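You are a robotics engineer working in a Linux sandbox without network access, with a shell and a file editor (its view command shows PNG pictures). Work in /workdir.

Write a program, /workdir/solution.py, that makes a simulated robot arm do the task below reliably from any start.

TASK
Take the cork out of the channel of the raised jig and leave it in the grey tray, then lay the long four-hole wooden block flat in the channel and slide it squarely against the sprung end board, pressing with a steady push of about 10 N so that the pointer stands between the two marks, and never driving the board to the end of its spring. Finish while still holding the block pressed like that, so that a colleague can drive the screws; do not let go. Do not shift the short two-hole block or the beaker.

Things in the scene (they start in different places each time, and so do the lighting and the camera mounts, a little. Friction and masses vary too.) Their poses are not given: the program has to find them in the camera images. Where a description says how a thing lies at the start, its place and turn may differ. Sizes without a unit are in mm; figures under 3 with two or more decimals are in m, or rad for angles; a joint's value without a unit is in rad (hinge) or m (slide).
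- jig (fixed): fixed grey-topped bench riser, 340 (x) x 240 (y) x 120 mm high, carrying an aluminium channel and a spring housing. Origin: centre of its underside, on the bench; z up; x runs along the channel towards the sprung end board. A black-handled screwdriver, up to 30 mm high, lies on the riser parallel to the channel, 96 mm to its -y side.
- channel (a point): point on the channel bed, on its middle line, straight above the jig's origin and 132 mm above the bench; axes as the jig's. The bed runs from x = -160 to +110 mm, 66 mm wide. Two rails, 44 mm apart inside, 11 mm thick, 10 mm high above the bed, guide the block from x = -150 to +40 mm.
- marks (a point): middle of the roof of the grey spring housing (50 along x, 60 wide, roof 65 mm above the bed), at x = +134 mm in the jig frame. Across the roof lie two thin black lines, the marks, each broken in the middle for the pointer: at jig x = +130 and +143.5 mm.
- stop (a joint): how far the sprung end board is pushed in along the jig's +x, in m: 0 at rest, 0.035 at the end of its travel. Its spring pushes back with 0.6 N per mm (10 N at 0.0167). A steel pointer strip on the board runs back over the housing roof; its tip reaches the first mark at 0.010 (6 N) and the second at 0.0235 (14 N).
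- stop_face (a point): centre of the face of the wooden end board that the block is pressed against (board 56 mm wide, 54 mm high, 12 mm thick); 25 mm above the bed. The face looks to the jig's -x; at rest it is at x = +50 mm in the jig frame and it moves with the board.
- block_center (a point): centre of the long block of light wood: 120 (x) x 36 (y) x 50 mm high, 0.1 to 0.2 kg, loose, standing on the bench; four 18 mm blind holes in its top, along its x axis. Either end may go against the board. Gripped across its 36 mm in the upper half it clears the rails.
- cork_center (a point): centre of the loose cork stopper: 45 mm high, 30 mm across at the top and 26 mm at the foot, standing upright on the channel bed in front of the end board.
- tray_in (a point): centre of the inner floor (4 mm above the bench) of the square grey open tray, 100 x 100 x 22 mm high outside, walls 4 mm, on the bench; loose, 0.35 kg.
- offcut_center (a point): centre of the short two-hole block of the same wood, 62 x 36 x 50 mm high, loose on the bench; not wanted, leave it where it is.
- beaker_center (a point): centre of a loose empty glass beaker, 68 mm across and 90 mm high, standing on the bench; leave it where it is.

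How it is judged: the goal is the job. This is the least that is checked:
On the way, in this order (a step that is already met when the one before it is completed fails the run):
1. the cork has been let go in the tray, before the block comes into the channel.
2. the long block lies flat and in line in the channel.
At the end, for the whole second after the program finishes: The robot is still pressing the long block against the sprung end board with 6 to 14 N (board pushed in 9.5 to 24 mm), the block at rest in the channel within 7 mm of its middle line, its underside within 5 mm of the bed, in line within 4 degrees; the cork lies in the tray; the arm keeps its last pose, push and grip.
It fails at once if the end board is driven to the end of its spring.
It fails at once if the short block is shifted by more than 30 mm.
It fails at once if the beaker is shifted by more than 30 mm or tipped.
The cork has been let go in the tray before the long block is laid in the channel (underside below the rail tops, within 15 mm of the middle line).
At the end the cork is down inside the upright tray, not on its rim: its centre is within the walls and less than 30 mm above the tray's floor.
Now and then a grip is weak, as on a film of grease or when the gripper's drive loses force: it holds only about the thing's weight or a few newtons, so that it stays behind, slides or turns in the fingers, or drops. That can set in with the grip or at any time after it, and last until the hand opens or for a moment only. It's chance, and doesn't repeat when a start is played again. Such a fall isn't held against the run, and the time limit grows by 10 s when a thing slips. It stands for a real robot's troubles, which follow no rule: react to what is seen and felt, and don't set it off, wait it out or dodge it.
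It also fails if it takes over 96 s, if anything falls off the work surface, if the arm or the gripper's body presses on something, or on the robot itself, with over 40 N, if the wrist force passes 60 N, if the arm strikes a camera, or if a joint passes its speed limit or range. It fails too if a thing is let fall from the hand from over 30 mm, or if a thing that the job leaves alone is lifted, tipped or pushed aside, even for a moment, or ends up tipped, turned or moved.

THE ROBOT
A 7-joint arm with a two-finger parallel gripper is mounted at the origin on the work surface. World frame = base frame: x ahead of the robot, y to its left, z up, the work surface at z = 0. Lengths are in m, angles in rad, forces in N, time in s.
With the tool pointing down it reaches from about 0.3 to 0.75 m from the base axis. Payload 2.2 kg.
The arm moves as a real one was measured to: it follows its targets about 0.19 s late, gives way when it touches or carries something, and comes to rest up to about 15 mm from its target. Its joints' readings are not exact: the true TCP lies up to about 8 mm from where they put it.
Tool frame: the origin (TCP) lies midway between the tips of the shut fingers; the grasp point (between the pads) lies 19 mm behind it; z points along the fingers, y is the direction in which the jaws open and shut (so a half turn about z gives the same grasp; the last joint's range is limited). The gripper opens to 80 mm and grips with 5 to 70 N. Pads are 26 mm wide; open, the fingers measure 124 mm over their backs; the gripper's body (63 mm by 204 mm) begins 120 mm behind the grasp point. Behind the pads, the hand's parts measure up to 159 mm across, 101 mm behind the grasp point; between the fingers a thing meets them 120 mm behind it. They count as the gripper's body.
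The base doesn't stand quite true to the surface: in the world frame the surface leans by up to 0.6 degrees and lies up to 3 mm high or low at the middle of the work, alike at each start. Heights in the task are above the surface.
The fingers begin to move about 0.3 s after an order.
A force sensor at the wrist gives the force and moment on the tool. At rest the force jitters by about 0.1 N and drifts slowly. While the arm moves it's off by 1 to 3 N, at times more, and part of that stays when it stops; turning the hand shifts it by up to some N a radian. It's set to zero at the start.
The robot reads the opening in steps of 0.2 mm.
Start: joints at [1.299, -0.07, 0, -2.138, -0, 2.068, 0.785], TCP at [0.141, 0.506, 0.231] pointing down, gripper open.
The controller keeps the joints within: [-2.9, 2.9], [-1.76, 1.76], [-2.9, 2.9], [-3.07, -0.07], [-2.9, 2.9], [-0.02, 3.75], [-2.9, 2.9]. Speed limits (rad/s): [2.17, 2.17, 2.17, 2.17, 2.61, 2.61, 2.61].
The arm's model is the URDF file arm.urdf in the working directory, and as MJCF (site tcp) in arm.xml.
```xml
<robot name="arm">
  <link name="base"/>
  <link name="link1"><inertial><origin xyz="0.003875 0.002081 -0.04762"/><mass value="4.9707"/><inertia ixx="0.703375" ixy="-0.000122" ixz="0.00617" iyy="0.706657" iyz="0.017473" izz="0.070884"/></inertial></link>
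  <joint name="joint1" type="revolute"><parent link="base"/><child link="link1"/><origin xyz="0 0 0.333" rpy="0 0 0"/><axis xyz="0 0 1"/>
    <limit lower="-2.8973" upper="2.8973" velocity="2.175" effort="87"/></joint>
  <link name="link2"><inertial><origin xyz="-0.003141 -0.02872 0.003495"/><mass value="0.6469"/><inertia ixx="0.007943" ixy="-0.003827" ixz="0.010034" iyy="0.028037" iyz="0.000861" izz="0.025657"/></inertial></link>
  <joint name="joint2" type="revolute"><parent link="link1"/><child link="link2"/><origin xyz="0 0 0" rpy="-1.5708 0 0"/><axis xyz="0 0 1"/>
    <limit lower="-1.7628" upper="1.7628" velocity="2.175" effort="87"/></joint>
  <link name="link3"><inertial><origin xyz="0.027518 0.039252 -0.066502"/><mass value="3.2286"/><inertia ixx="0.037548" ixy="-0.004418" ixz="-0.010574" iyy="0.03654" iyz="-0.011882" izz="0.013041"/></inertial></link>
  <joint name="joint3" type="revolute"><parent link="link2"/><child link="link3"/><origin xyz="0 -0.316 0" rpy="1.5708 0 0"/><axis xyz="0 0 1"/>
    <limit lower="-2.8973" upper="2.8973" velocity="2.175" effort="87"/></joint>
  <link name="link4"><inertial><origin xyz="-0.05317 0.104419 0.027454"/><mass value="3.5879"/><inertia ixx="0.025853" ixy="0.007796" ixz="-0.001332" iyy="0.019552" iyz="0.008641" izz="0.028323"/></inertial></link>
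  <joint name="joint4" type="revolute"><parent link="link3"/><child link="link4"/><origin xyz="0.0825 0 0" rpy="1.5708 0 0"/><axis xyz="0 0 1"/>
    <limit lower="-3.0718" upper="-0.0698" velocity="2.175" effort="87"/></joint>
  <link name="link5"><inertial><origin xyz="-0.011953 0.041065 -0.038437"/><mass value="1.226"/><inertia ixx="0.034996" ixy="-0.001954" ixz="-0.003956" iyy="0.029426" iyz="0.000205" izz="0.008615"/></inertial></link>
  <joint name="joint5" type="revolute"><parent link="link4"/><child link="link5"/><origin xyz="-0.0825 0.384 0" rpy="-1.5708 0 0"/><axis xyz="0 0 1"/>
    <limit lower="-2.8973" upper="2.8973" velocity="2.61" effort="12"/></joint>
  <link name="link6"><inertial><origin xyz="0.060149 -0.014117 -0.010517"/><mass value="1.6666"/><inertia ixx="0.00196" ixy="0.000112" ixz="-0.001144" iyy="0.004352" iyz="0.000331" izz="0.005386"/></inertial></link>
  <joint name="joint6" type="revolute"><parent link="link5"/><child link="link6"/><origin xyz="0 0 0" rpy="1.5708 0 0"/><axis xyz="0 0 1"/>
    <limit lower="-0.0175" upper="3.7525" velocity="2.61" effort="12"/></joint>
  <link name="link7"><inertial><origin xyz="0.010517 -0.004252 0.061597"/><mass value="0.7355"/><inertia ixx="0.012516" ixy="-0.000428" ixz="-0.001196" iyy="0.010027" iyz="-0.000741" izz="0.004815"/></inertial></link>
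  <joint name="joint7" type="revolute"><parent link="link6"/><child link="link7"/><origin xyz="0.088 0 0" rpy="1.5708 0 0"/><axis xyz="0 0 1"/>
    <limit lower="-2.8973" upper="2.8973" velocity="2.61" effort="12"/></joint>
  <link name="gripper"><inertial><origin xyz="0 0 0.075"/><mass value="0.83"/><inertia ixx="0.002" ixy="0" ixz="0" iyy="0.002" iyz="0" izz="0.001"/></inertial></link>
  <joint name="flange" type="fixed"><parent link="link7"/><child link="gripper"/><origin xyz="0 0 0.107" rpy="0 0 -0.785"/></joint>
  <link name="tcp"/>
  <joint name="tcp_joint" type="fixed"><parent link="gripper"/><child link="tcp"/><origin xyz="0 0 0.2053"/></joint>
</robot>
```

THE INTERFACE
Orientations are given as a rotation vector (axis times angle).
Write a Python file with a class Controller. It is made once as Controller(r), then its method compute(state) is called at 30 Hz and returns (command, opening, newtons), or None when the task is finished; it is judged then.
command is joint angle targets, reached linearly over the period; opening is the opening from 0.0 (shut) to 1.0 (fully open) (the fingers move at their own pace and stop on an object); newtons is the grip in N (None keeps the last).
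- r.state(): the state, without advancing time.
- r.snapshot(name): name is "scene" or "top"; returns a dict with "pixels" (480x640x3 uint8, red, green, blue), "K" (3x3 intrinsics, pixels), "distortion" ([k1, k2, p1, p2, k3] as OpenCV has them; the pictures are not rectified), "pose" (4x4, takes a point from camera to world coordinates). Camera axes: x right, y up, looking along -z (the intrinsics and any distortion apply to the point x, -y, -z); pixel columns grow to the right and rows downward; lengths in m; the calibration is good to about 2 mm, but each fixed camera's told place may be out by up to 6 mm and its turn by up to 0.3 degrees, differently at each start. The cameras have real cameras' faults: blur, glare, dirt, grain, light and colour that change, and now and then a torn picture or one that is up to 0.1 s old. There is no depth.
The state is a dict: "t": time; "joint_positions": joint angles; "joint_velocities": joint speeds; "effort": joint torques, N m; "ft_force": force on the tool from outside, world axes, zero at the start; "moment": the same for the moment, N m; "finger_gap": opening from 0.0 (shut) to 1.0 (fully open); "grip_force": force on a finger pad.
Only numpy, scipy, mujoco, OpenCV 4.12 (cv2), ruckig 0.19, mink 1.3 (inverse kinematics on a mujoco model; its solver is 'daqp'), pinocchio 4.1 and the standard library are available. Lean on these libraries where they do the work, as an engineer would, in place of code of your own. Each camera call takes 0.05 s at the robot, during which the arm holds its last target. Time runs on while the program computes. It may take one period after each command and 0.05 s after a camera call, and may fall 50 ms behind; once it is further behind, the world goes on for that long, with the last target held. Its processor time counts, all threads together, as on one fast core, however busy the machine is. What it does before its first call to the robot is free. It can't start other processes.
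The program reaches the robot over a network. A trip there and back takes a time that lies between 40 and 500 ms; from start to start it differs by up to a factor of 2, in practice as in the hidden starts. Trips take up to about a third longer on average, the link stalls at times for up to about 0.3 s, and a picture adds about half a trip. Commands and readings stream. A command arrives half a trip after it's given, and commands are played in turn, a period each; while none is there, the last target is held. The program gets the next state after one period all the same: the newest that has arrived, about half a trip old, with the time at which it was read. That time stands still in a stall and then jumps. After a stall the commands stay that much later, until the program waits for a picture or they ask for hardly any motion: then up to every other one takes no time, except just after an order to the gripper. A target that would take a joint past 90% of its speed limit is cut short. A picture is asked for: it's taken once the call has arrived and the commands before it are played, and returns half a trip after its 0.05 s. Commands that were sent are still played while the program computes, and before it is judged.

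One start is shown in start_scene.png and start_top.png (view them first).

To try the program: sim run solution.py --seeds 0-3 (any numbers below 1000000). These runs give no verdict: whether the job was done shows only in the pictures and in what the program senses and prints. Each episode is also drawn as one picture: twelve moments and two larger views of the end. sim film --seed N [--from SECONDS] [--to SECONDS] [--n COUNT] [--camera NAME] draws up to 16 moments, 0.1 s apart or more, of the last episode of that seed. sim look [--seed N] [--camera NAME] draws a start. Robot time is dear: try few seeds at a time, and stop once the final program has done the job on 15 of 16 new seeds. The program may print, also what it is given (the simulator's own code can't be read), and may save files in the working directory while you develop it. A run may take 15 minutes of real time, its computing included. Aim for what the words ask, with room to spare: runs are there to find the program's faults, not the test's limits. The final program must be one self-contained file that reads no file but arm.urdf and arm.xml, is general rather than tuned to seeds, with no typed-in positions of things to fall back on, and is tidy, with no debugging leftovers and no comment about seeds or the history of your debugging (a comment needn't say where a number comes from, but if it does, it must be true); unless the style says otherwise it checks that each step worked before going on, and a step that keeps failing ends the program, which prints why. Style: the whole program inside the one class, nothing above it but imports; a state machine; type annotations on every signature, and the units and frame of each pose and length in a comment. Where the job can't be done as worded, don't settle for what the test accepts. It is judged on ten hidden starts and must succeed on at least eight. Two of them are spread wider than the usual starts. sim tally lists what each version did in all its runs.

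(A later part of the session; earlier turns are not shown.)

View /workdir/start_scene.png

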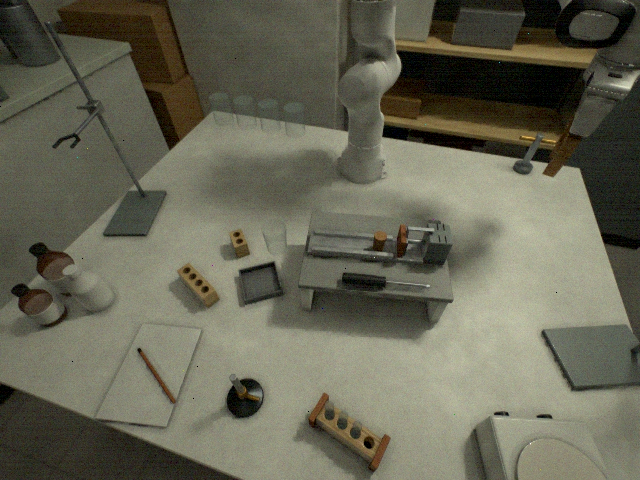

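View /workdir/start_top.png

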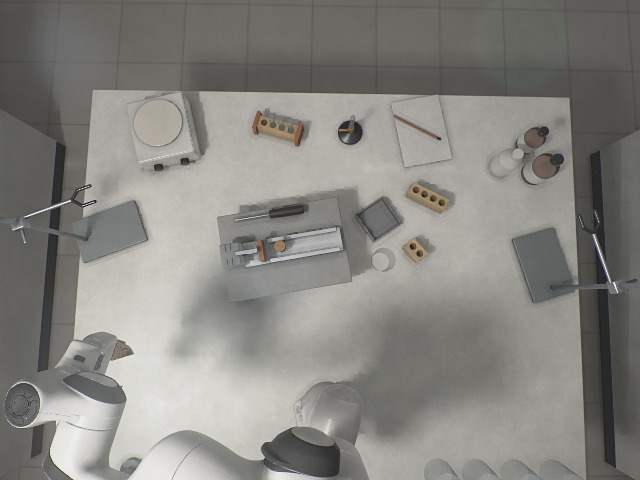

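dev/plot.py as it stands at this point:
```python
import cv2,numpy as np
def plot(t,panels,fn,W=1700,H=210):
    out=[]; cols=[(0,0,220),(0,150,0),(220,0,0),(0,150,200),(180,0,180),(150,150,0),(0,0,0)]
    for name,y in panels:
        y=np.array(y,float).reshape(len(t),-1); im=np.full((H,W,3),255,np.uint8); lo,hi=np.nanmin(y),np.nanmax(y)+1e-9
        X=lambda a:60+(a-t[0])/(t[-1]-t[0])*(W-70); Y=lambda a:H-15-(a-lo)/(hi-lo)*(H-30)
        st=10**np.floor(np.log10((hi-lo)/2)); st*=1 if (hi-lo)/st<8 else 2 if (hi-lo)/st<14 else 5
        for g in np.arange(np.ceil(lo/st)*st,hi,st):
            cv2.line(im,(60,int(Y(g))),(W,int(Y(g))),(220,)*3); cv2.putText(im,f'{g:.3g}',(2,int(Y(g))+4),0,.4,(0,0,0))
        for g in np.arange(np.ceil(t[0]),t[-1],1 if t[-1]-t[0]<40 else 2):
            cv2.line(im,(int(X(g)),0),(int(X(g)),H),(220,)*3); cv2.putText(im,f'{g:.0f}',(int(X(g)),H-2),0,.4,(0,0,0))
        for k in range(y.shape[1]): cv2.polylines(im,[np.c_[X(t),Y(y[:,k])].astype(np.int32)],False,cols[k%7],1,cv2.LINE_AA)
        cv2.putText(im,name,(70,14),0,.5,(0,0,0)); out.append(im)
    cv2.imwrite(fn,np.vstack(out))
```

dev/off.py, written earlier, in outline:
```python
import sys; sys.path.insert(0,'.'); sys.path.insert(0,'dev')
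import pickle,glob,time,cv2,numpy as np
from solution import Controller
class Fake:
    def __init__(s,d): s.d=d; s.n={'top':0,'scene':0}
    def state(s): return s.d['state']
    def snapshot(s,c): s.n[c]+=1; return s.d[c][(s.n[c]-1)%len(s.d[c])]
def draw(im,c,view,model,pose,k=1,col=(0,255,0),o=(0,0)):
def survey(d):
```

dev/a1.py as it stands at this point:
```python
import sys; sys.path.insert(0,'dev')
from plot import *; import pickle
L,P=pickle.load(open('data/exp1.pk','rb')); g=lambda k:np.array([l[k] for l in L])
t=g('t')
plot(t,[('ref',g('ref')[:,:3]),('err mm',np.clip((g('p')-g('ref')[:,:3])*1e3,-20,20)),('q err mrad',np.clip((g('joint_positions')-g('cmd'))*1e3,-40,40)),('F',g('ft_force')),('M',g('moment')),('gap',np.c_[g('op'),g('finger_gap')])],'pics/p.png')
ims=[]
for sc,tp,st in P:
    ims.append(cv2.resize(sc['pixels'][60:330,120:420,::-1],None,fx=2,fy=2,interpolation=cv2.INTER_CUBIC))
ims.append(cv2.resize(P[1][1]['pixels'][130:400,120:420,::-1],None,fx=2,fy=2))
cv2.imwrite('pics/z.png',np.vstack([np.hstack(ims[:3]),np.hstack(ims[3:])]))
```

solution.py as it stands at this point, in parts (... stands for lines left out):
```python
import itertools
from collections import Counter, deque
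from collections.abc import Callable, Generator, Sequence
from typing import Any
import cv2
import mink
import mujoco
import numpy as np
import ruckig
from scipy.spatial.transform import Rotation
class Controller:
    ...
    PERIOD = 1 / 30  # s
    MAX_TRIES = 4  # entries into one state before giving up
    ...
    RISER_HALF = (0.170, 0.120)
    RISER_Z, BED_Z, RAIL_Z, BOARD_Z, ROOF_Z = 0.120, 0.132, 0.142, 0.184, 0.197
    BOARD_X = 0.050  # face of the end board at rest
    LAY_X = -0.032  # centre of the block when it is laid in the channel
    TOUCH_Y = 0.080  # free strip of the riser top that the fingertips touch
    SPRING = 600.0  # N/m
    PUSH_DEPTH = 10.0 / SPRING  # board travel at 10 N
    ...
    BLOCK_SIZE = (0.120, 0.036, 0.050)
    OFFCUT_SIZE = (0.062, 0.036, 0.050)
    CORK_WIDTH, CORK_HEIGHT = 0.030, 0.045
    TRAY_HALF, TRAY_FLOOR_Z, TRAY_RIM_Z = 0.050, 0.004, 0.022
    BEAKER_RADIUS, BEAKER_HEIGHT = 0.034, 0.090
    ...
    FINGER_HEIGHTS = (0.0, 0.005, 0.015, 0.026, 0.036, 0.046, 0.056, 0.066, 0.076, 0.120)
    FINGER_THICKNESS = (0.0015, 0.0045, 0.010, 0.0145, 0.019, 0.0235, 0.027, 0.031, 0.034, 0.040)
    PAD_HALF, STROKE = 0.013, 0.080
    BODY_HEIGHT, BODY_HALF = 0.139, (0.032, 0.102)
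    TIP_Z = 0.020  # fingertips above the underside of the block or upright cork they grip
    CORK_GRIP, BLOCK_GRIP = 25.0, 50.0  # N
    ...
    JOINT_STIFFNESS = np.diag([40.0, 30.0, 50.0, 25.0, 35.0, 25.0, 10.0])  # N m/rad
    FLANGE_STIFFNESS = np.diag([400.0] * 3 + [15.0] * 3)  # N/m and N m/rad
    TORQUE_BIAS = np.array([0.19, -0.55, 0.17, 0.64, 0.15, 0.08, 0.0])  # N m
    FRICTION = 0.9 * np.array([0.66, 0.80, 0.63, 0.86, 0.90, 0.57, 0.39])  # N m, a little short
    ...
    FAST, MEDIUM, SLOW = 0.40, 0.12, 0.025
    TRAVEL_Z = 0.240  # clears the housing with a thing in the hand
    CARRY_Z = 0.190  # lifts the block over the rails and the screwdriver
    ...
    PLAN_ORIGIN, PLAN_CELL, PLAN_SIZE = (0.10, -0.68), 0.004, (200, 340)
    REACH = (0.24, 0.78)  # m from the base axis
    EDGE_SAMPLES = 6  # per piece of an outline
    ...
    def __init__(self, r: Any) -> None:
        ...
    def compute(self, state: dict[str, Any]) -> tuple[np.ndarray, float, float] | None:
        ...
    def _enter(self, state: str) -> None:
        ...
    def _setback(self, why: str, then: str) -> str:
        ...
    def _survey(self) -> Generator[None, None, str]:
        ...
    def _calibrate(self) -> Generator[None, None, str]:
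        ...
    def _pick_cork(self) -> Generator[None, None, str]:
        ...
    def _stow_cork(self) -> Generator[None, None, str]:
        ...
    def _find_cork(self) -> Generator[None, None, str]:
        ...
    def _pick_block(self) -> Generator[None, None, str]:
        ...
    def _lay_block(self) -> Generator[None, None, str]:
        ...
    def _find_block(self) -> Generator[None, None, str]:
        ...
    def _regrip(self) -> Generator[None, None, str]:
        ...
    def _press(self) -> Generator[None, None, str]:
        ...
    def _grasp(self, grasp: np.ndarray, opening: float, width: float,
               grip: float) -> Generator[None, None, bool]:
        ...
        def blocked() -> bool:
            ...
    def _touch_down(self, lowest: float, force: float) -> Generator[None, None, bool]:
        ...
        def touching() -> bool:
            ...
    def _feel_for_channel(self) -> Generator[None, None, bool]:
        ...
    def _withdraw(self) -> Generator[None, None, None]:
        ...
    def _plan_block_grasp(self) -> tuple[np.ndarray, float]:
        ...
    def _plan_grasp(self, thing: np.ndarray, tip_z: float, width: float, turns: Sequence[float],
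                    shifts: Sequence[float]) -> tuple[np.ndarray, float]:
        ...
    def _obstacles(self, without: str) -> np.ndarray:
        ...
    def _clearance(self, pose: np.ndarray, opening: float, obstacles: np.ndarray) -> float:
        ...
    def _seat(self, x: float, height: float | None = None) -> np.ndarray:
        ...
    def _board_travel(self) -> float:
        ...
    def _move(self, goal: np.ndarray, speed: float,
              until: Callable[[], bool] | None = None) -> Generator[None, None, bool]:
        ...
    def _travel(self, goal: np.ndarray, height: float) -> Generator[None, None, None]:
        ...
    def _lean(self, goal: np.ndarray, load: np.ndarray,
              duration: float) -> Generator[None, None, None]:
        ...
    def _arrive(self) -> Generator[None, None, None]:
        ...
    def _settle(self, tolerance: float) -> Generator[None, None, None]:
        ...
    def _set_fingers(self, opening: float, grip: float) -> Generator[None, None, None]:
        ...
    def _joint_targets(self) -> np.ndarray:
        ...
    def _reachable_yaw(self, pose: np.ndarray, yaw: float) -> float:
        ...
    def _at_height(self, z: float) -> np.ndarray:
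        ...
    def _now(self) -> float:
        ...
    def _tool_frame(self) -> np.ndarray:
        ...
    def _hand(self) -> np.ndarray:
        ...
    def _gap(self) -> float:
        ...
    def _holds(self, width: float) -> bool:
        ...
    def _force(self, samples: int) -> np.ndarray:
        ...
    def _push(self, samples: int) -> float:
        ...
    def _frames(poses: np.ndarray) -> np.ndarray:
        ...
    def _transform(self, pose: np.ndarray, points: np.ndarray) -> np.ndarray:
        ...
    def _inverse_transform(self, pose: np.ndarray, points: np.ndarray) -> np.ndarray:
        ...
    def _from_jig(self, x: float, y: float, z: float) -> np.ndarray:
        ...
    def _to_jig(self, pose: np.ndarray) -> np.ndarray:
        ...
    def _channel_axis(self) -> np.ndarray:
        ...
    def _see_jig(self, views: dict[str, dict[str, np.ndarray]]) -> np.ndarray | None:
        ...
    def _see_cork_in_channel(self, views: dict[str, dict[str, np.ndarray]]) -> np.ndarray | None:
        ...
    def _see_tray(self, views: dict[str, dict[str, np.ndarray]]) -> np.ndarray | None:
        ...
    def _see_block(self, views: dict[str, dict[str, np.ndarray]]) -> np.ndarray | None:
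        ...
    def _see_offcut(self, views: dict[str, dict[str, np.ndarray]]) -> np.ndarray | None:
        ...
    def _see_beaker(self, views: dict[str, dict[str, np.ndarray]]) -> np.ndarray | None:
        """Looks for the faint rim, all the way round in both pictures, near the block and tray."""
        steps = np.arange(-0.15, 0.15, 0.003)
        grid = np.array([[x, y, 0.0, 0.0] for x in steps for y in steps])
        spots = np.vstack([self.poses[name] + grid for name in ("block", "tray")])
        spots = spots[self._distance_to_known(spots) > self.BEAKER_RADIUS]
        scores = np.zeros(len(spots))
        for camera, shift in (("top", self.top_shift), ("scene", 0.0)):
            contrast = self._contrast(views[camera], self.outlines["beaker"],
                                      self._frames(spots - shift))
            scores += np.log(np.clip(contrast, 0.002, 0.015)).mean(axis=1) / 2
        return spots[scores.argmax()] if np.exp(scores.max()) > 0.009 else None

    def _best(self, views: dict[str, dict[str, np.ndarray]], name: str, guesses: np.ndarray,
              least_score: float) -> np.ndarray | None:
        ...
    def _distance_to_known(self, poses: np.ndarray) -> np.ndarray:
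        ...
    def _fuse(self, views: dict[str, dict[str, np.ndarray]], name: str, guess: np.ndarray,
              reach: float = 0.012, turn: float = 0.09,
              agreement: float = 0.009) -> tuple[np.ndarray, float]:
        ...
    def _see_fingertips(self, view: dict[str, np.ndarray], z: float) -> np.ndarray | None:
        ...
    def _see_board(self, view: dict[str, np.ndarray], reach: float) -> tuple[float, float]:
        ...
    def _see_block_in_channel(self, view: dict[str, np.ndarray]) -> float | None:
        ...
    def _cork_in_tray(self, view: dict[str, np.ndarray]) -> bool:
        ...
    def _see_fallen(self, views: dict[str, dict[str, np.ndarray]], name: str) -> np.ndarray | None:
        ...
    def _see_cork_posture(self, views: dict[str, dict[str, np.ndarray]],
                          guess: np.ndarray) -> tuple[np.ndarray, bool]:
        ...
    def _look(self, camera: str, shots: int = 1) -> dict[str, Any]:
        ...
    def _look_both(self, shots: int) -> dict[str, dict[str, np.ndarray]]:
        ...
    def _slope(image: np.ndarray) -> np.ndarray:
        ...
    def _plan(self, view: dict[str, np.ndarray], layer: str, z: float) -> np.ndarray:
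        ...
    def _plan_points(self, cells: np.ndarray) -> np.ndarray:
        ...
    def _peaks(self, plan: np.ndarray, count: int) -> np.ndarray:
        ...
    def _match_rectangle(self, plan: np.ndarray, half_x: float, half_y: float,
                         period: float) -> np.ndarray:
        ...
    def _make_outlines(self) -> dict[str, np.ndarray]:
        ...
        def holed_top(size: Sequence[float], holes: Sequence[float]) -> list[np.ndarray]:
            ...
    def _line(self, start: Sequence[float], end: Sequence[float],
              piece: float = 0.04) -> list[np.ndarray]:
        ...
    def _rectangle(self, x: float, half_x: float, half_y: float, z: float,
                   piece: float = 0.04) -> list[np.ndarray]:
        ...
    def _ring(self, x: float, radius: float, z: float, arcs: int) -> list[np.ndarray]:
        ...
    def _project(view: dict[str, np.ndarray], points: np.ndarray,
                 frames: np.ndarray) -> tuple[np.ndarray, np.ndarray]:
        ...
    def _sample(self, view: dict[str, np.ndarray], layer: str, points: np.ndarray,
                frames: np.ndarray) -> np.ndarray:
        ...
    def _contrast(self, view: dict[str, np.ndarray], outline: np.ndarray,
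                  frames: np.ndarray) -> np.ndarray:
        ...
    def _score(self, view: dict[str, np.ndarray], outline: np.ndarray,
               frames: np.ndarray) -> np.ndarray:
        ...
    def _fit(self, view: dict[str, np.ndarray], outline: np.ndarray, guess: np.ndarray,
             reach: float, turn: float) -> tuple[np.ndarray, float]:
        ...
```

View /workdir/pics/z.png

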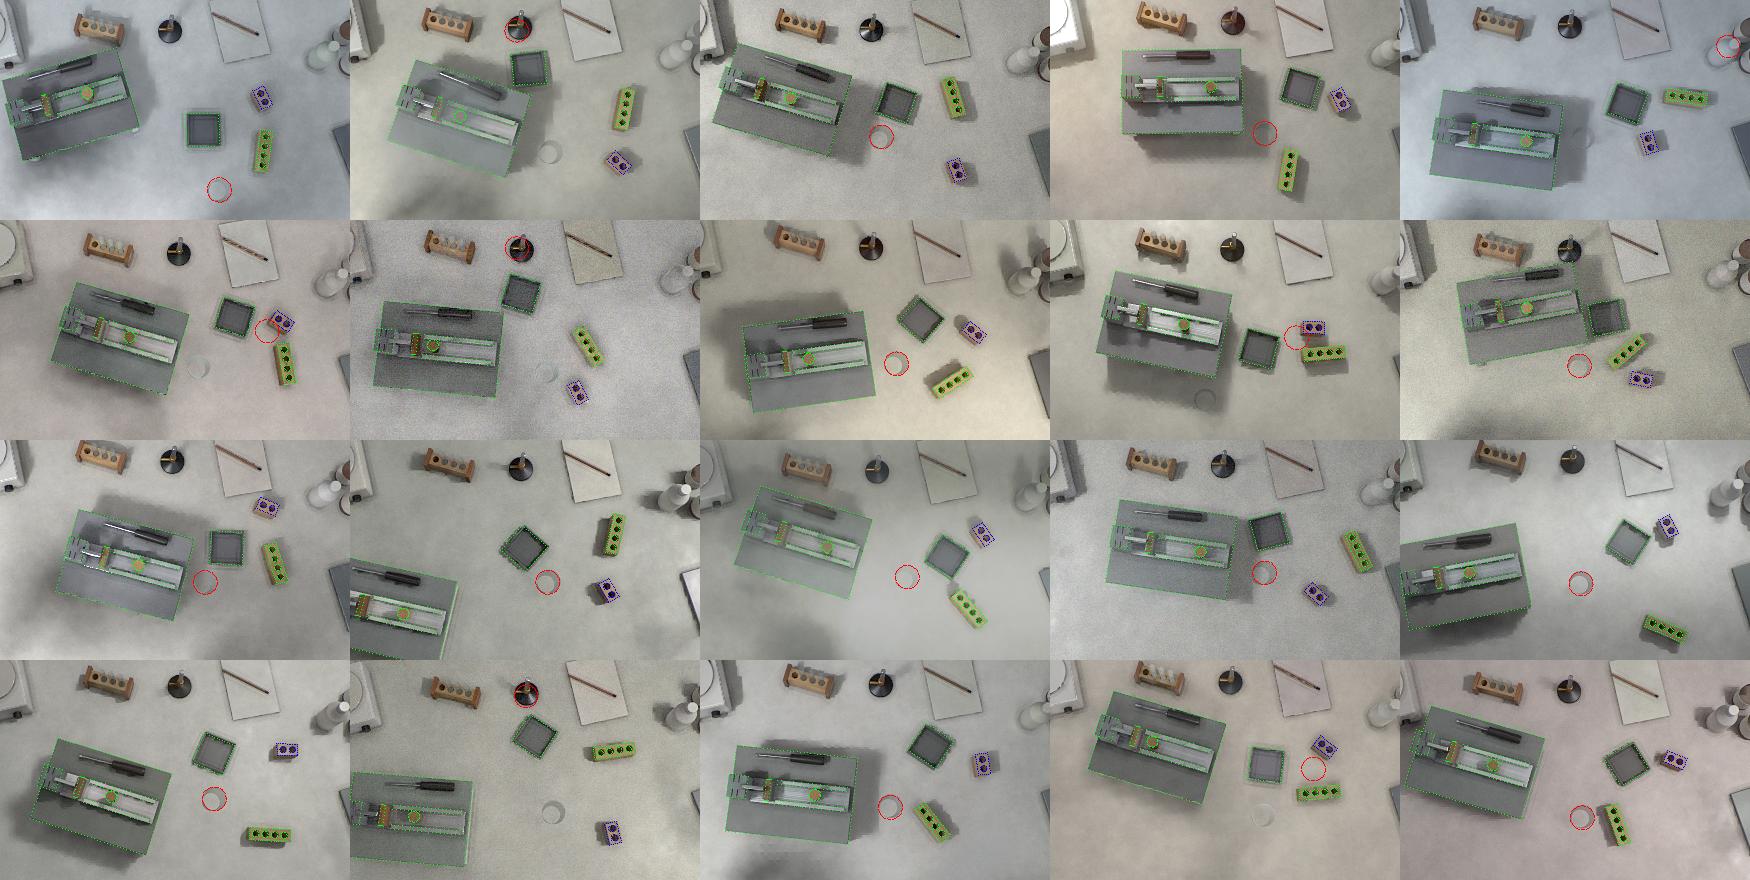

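```bash
cd /workdir; python - <<'E'
s=open('solution.py').read()
s=s.replace("""            scores += np.log(np.clip(contrast""","""            contrast[contrast > 0.05] = 0.0  # too strong an edge for glass
            scores += np.log(np.clip(contrast""")
open('solution.py','w').write(s)
E
cat > dev/tail.py <<'E'

import pickle as _pk, time as _tm
_Base = Controller
class _Spy:
    def __init__(s, r): s.r=r; s.pics=[]; s.c=None
    def state(s): return s.r.state()
    def snapshot(s, n):
        x=s.r.snapshot(n); c=s.c
        s.pics.append(dict(x,cam=n,st=s.r.state(),phase=c.state,offset=c.offset.copy(),poses={k:v.copy() for k,v in c.poses.items()},top_shift=c.top_shift.copy()))
        return x
class Controller(_Base):
    def __init__(s, r):
        s.spy=_Spy(r); s.log=[]; s.spy.c=s
        super().__init__(s.spy); s.fn=f'/workdir/data/run_{_tm.time_ns()}.pk'; print(s.fn)
    def _enter(s, st):
        print(f'{s._now():5.1f} -> {st}', 'hand_jig', (s._to_jig(s._hand())*1e3).round(1) if 'jig' in s.poses else '', 'off',(s.offset*1e3).round(1), 'trip',round(s.trip,2))
        super()._enter(st)
    def _see_board(s,v,reach):
        r=super()._see_board(v,reach)
        if s.state=='press':
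            fr=s._tool_frame(); J=s._frames(s.poses['jig'])[0,:3,:3]
            print('   board',round((r[0]-s.board_rest)*1e3,1),'score',round(r[1],2),'felt',round(s._push(5)/.6,1),'hand',(s._to_jig(s._hand())*1e3).round(1),'F',((s._force(5)-s.free_force)@J).round(1),'tilt',np.degrees(fr[:3,2]@J)[:2].round(1),'yaw',np.degrees(np.sin(s._hand()[3]-s.poses['jig'][3])).round(1))
        return r
    def _set_fingers(s,o,g):
        e=(s._hand()-s.goal)[:3]*1e3
        yield from super()._set_fingers(o,g)
        print(f'   fingers {o*1e3:.0f} gap {s._gap()*1e3:.1f} grip {s.readings[-1]["grip_force"]:.1f} err',e.round(1),'z',round(s._hand()[2]*1e3,1))
    def compute(s, st):
        out=super().compute(st)
        s.log.append(dict(st,goal=s.goal.copy(),hand=s._hand(),phase=s.state,qref=s.ik.q,op=s.opening,trim=s.trim.copy()))
        if out is None:
            s.spy.snapshot('scene'); s.spy.snapshot('top')
        if out is None or len(s.log)%2400==0: _pk.dump(dict(log=s.log,pics=s.spy.pics,poses=s.poses),open(s.fn,'wb'))
        return out
E
cat > dev/go.sh <<'E'
cd /workdir; cat solution.py dev/tail.py $2 > dev/logged.py; sim run dev/logged.py --seeds $1
E
cat > dev/pl.py <<'E'
import sys; sys.path.insert(0,'dev')
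from plot import *; import pickle,glob
D=pickle.load(open(sys.argv[1] if len(sys.argv)>1 else sorted(glob.glob('data/run_*'))[-1],'rb')); L=D['log']
if len(sys.argv)>2: L=[l for l in L if float(sys.argv[2])<l['t']<float(sys.argv[3])]
g=lambda k:np.array([l[k] for l in L]); t=g('t')
plot(t,[('goal',g('goal')[:,:3]),('err mm',np.clip((g('hand')-g('goal'))[:,:3]*1e3,-12,12)),('q err mrad',np.clip((g('joint_positions')-g('qref'))*1e3,-25,25)),('F',g('ft_force')),('M',g('moment')),('gap,grip',np.c_[g('op')*1e3,g('finger_gap')*80,g('grip_force')])],'pics/p.png')
E
sh dev/go.sh 0; python dev/pl.py
```

View /workdir/pics/p.png

```text
seed 0: ran (51.73 s, 0.78 s of it while the program computed)
  peaks (forces smoothed over 0.04 s; joint_speed as a share of its limit): {'wrist_N': 12.11, 'joint_speed': 0.81}
  printed:
      0.0 -> survey hand_jig  off [0. 0. 0.] trip 0.5
    /workdir/data/run_1799222025737612464.pk
      1.5 -> calibrate hand_jig [258.3 478.1 230.8] off [0. 0. 0.] trip 0.17
      8.5 -> pick_cork hand_jig [-105.7   92.5  120. ] off [13.9  0.   1.8] trip 0.17
       fingers 0 gap 25.7 grip 25.0 err [0.3 0.4 0.4] z 152.4
     16.7 -> stow_cork hand_jig [ -7.4   1.6 188.1] off [13.9  0.   1.8] trip 0.17
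       fingers 46 gap 46.1 grip 0.0 err [ 0. -0.  4.] z 21.4
     26.9 -> pick_block hand_jig [-445.1 -179.6  189.2] off [13.9  0.   1.8] trip 0.17
       fingers 0 gap 33.7 grip 49.9 err [-1.7  0.5  0.2] z 20.3
     33.3 -> lay_block hand_jig [-444.5 -177.7   20.3] off [13.9  0.   1.8] trip 0.17
     41.3 -> press hand_jig [-30.   -0.  151.7] off [13.9  0.   1.8] trip 0.17
       board 9.6 score 2.03 felt 11.6 hand [ -0.7   1.  151.9] F [-7.   0.2  2.3] tilt [-0.4  0.5] yaw -0.1
       board 13.5 score 1.98 felt 14.5 hand [  3.6   2.4 152.1] F [-8.7 -1.8 -0.9] tilt [-0.3  0.3] yaw 0.4
       board 18.9 score 2.07 felt 20.0 hand [  9.8   2.2 152.3] F [-12.   -0.1   0.7] tilt [-0.2  0.2] yaw 0.6
       board 18.3 score 2.0 felt 19.0 hand [  8.7   2.2 152.2] F [-11.4   0.9   2.3] tilt [-0.2  0.2] yaw 0.6
     49.5 s  holding 11.4 N, board in 18.3 mm
     49.5 -> done hand_jig [  8.7   2.2 152.2] off [13.9  0.   1.8] trip 0.17
seed 0 drawn, picture: /workdir/pics/film_24_0.png
1 run
```

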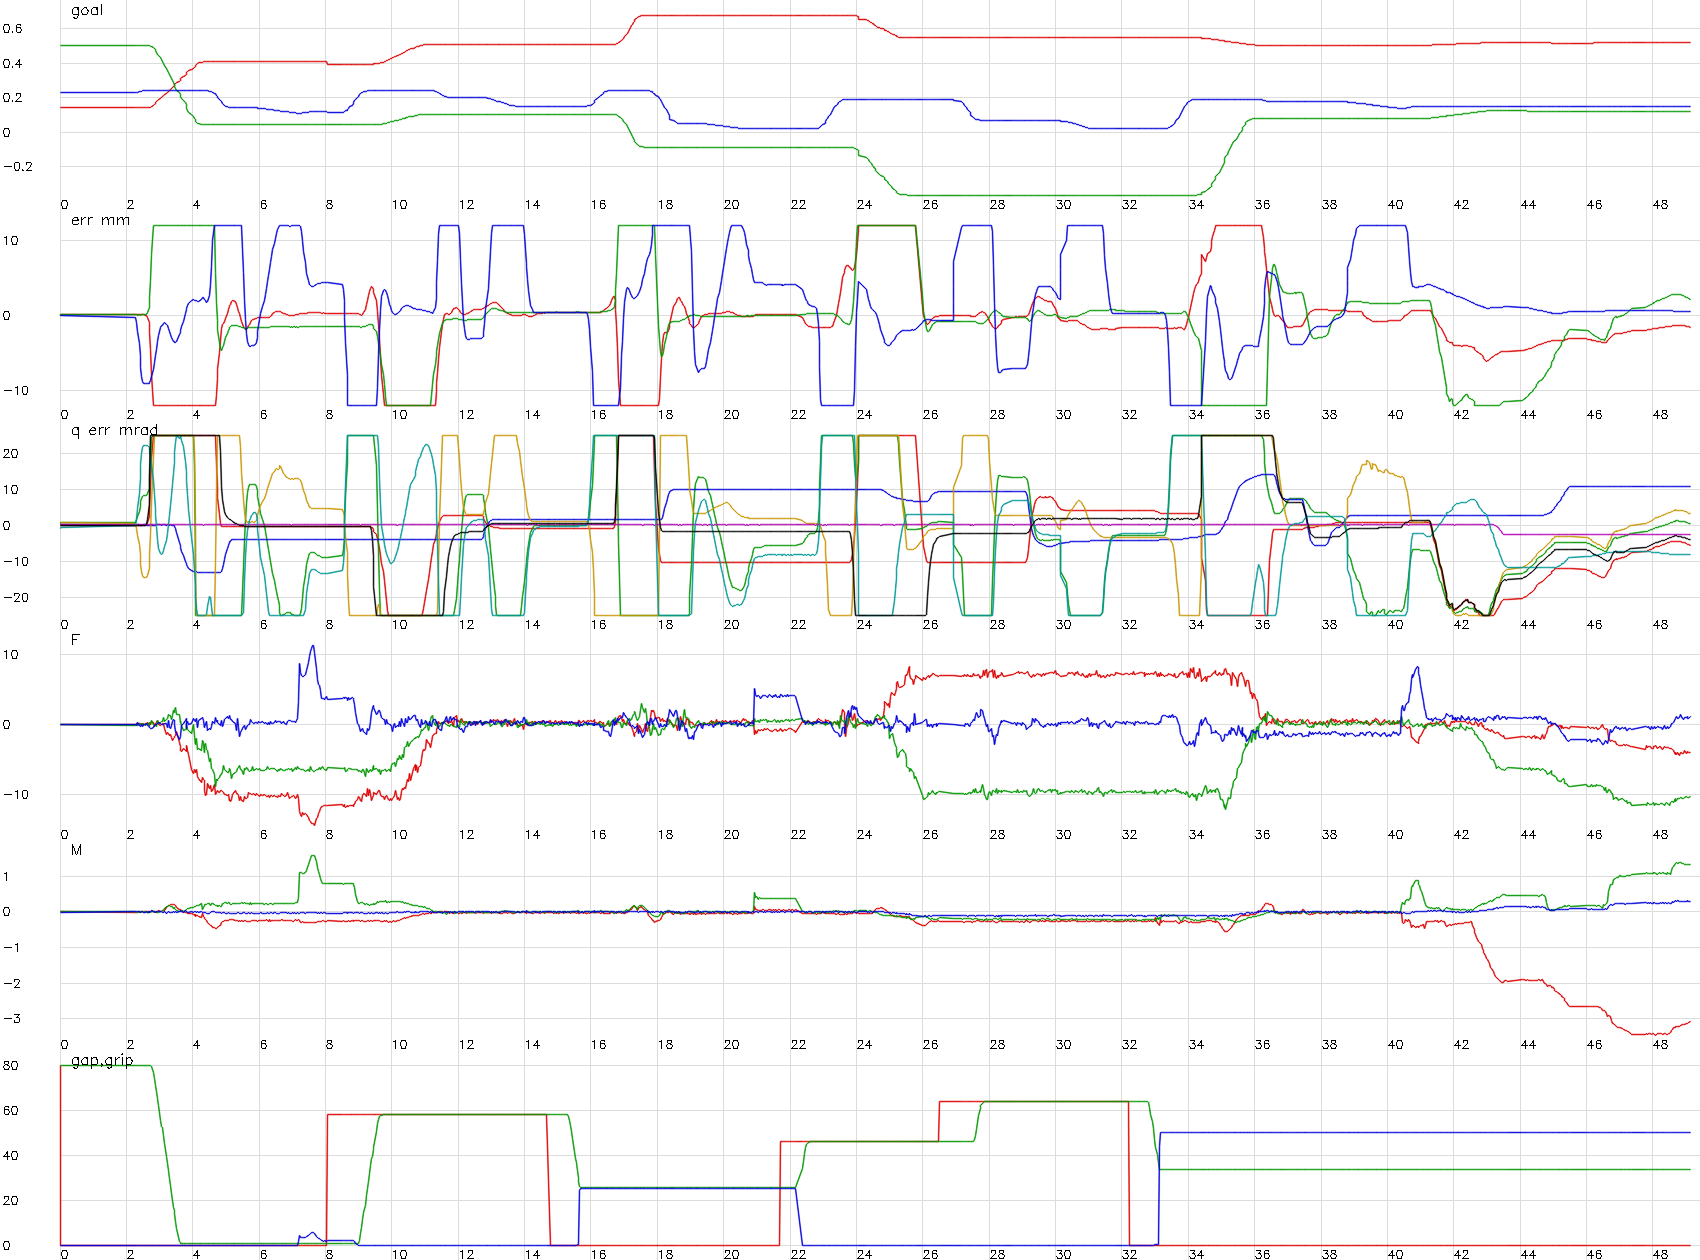

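View /workdir/pics/film_24_0.png

```bash
cd /workdir; cat > dev/pics.py <<'E'
import sys; sys.path.insert(0,'dev')
from off import *
def load(D,p):
    c=Controller(Fake({'state':p['st'],p['cam']:[p]})); c.offset=p['offset'].copy(); c.poses=p['poses'] or D['poses']; c.top_shift=p['top_shift']
    return c,c._look(p['cam'])
def crop(c,v,p,centre,k=5,w=110,h=80):
    u,vv=c._project(v,np.array([centre]),np.eye(4)[None]); o=(int(np.clip(u[0,0]-w/2,0,640-w)),int(np.clip(vv[0,0]-h/2,0,480-h)))
    im=cv2.undistort(p['pixels'],p['K'],p['distortion'])[o[1]:o[1]+h,o[0]:o[0]+w,::-1]
    return cv2.resize(np.clip(im*(130/im.mean()),0,255).astype(np.uint8),None,fx=k,fy=k,interpolation=cv2.INTER_CUBIC),o
if __name__=='__main__':
  rows=[]
  for f in sorted(glob.glob('data/run_*'))[-int(sys.argv[1]):]:
    D=pickle.load(open(f,'rb')); row=[]; k=4
    p=[p for p in D['pics'] if p['phase']=='calibrate'][-1]; c,v=load(D,p)
    fit=c._fit; got=[]
    def spy(v,o,*a): r=fit(v,o,*a); got.append((o,r)); return r
    c._fit=spy; print(f,c._see_fingertips(v,.12),got[0][1][1])
    im,o=crop(c,v,p,c._hand()[:3]+[0,0,.02],k); draw(im,c,v,got[0][0],got[0][1][0],k,o=o); row.append(im)
    p=[p for p in D['pics'] if p['phase'] in('stow_cork','find_cork')][-1]; c,v=load(D,p)
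    im,o=crop(c,v,p,c.poses['tray'][:3],k); draw(im,c,v,c.outlines['tray'],c.poses['tray']-(c.top_shift if p['cam']=='top' else 0),k,o=o); row.append(im)
    p=D['pics'][-2]; c,v=load(D,p)
    im,o=crop(c,v,p,c._from_jig(.04,0,.17)[:3],k); row.append(im); print('  block x',c._see_block_in_channel(v))
    p=D['pics'][-1]; c,v=load(D,p)
    im,o=crop(c,v,p,c._from_jig(.06,0,.17)[:3],k); row.append(im)
    rows.append(np.hstack(row))
  cv2.imwrite('pics/z.png',np.vstack(rows))
E
python dev/pics.py 1
```

View /workdir/pics/z.png

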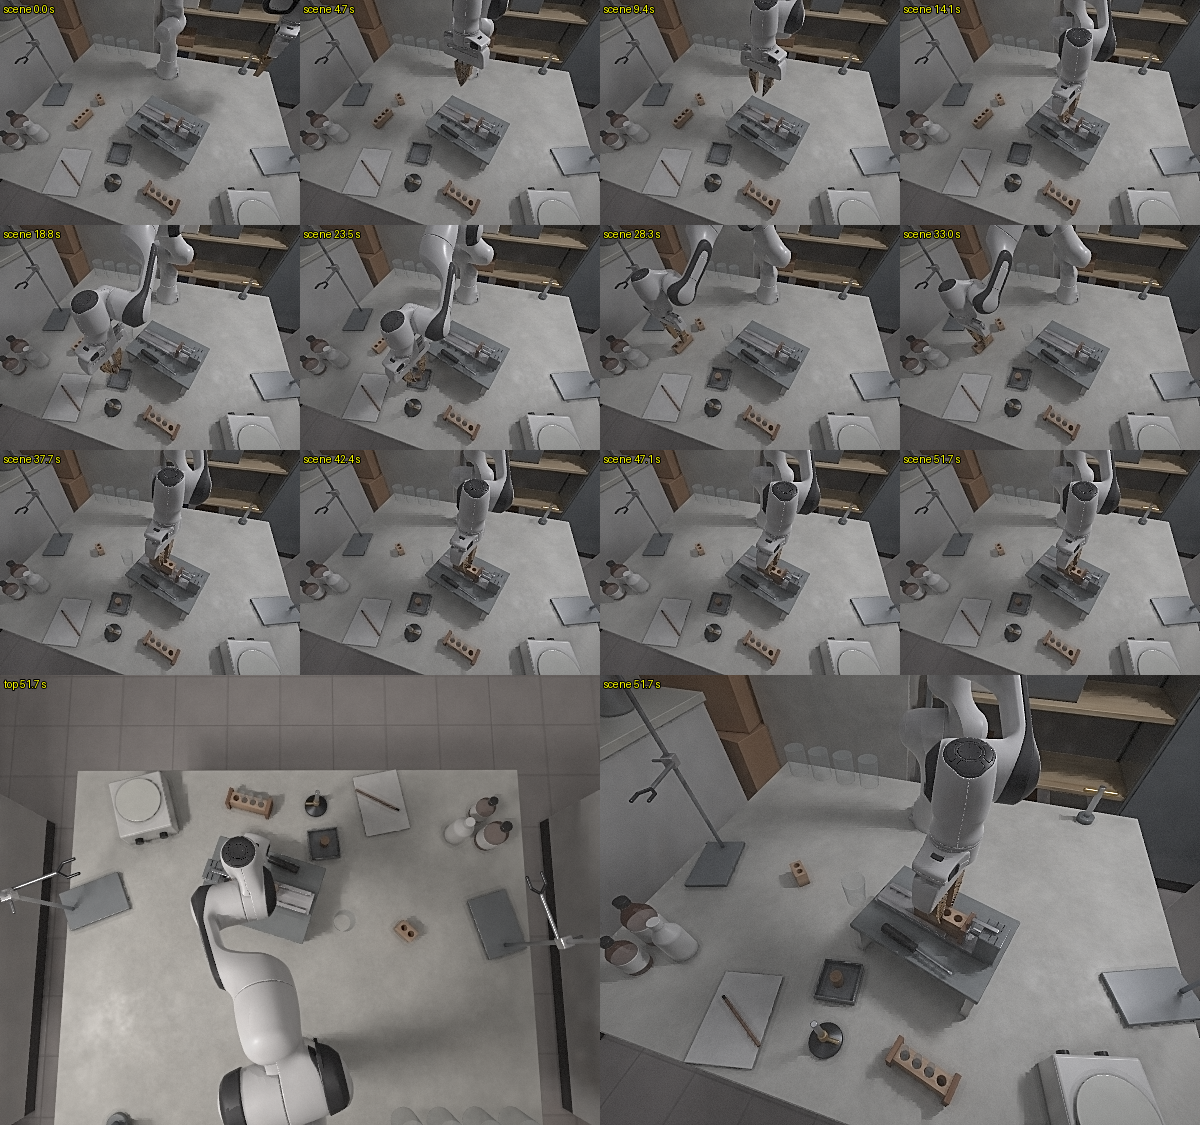

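```text
data/run_1799222025737612464.pk [-0.014  0.    -0.002] 2.8890480995178223
  block x -0.01799999999999992
```

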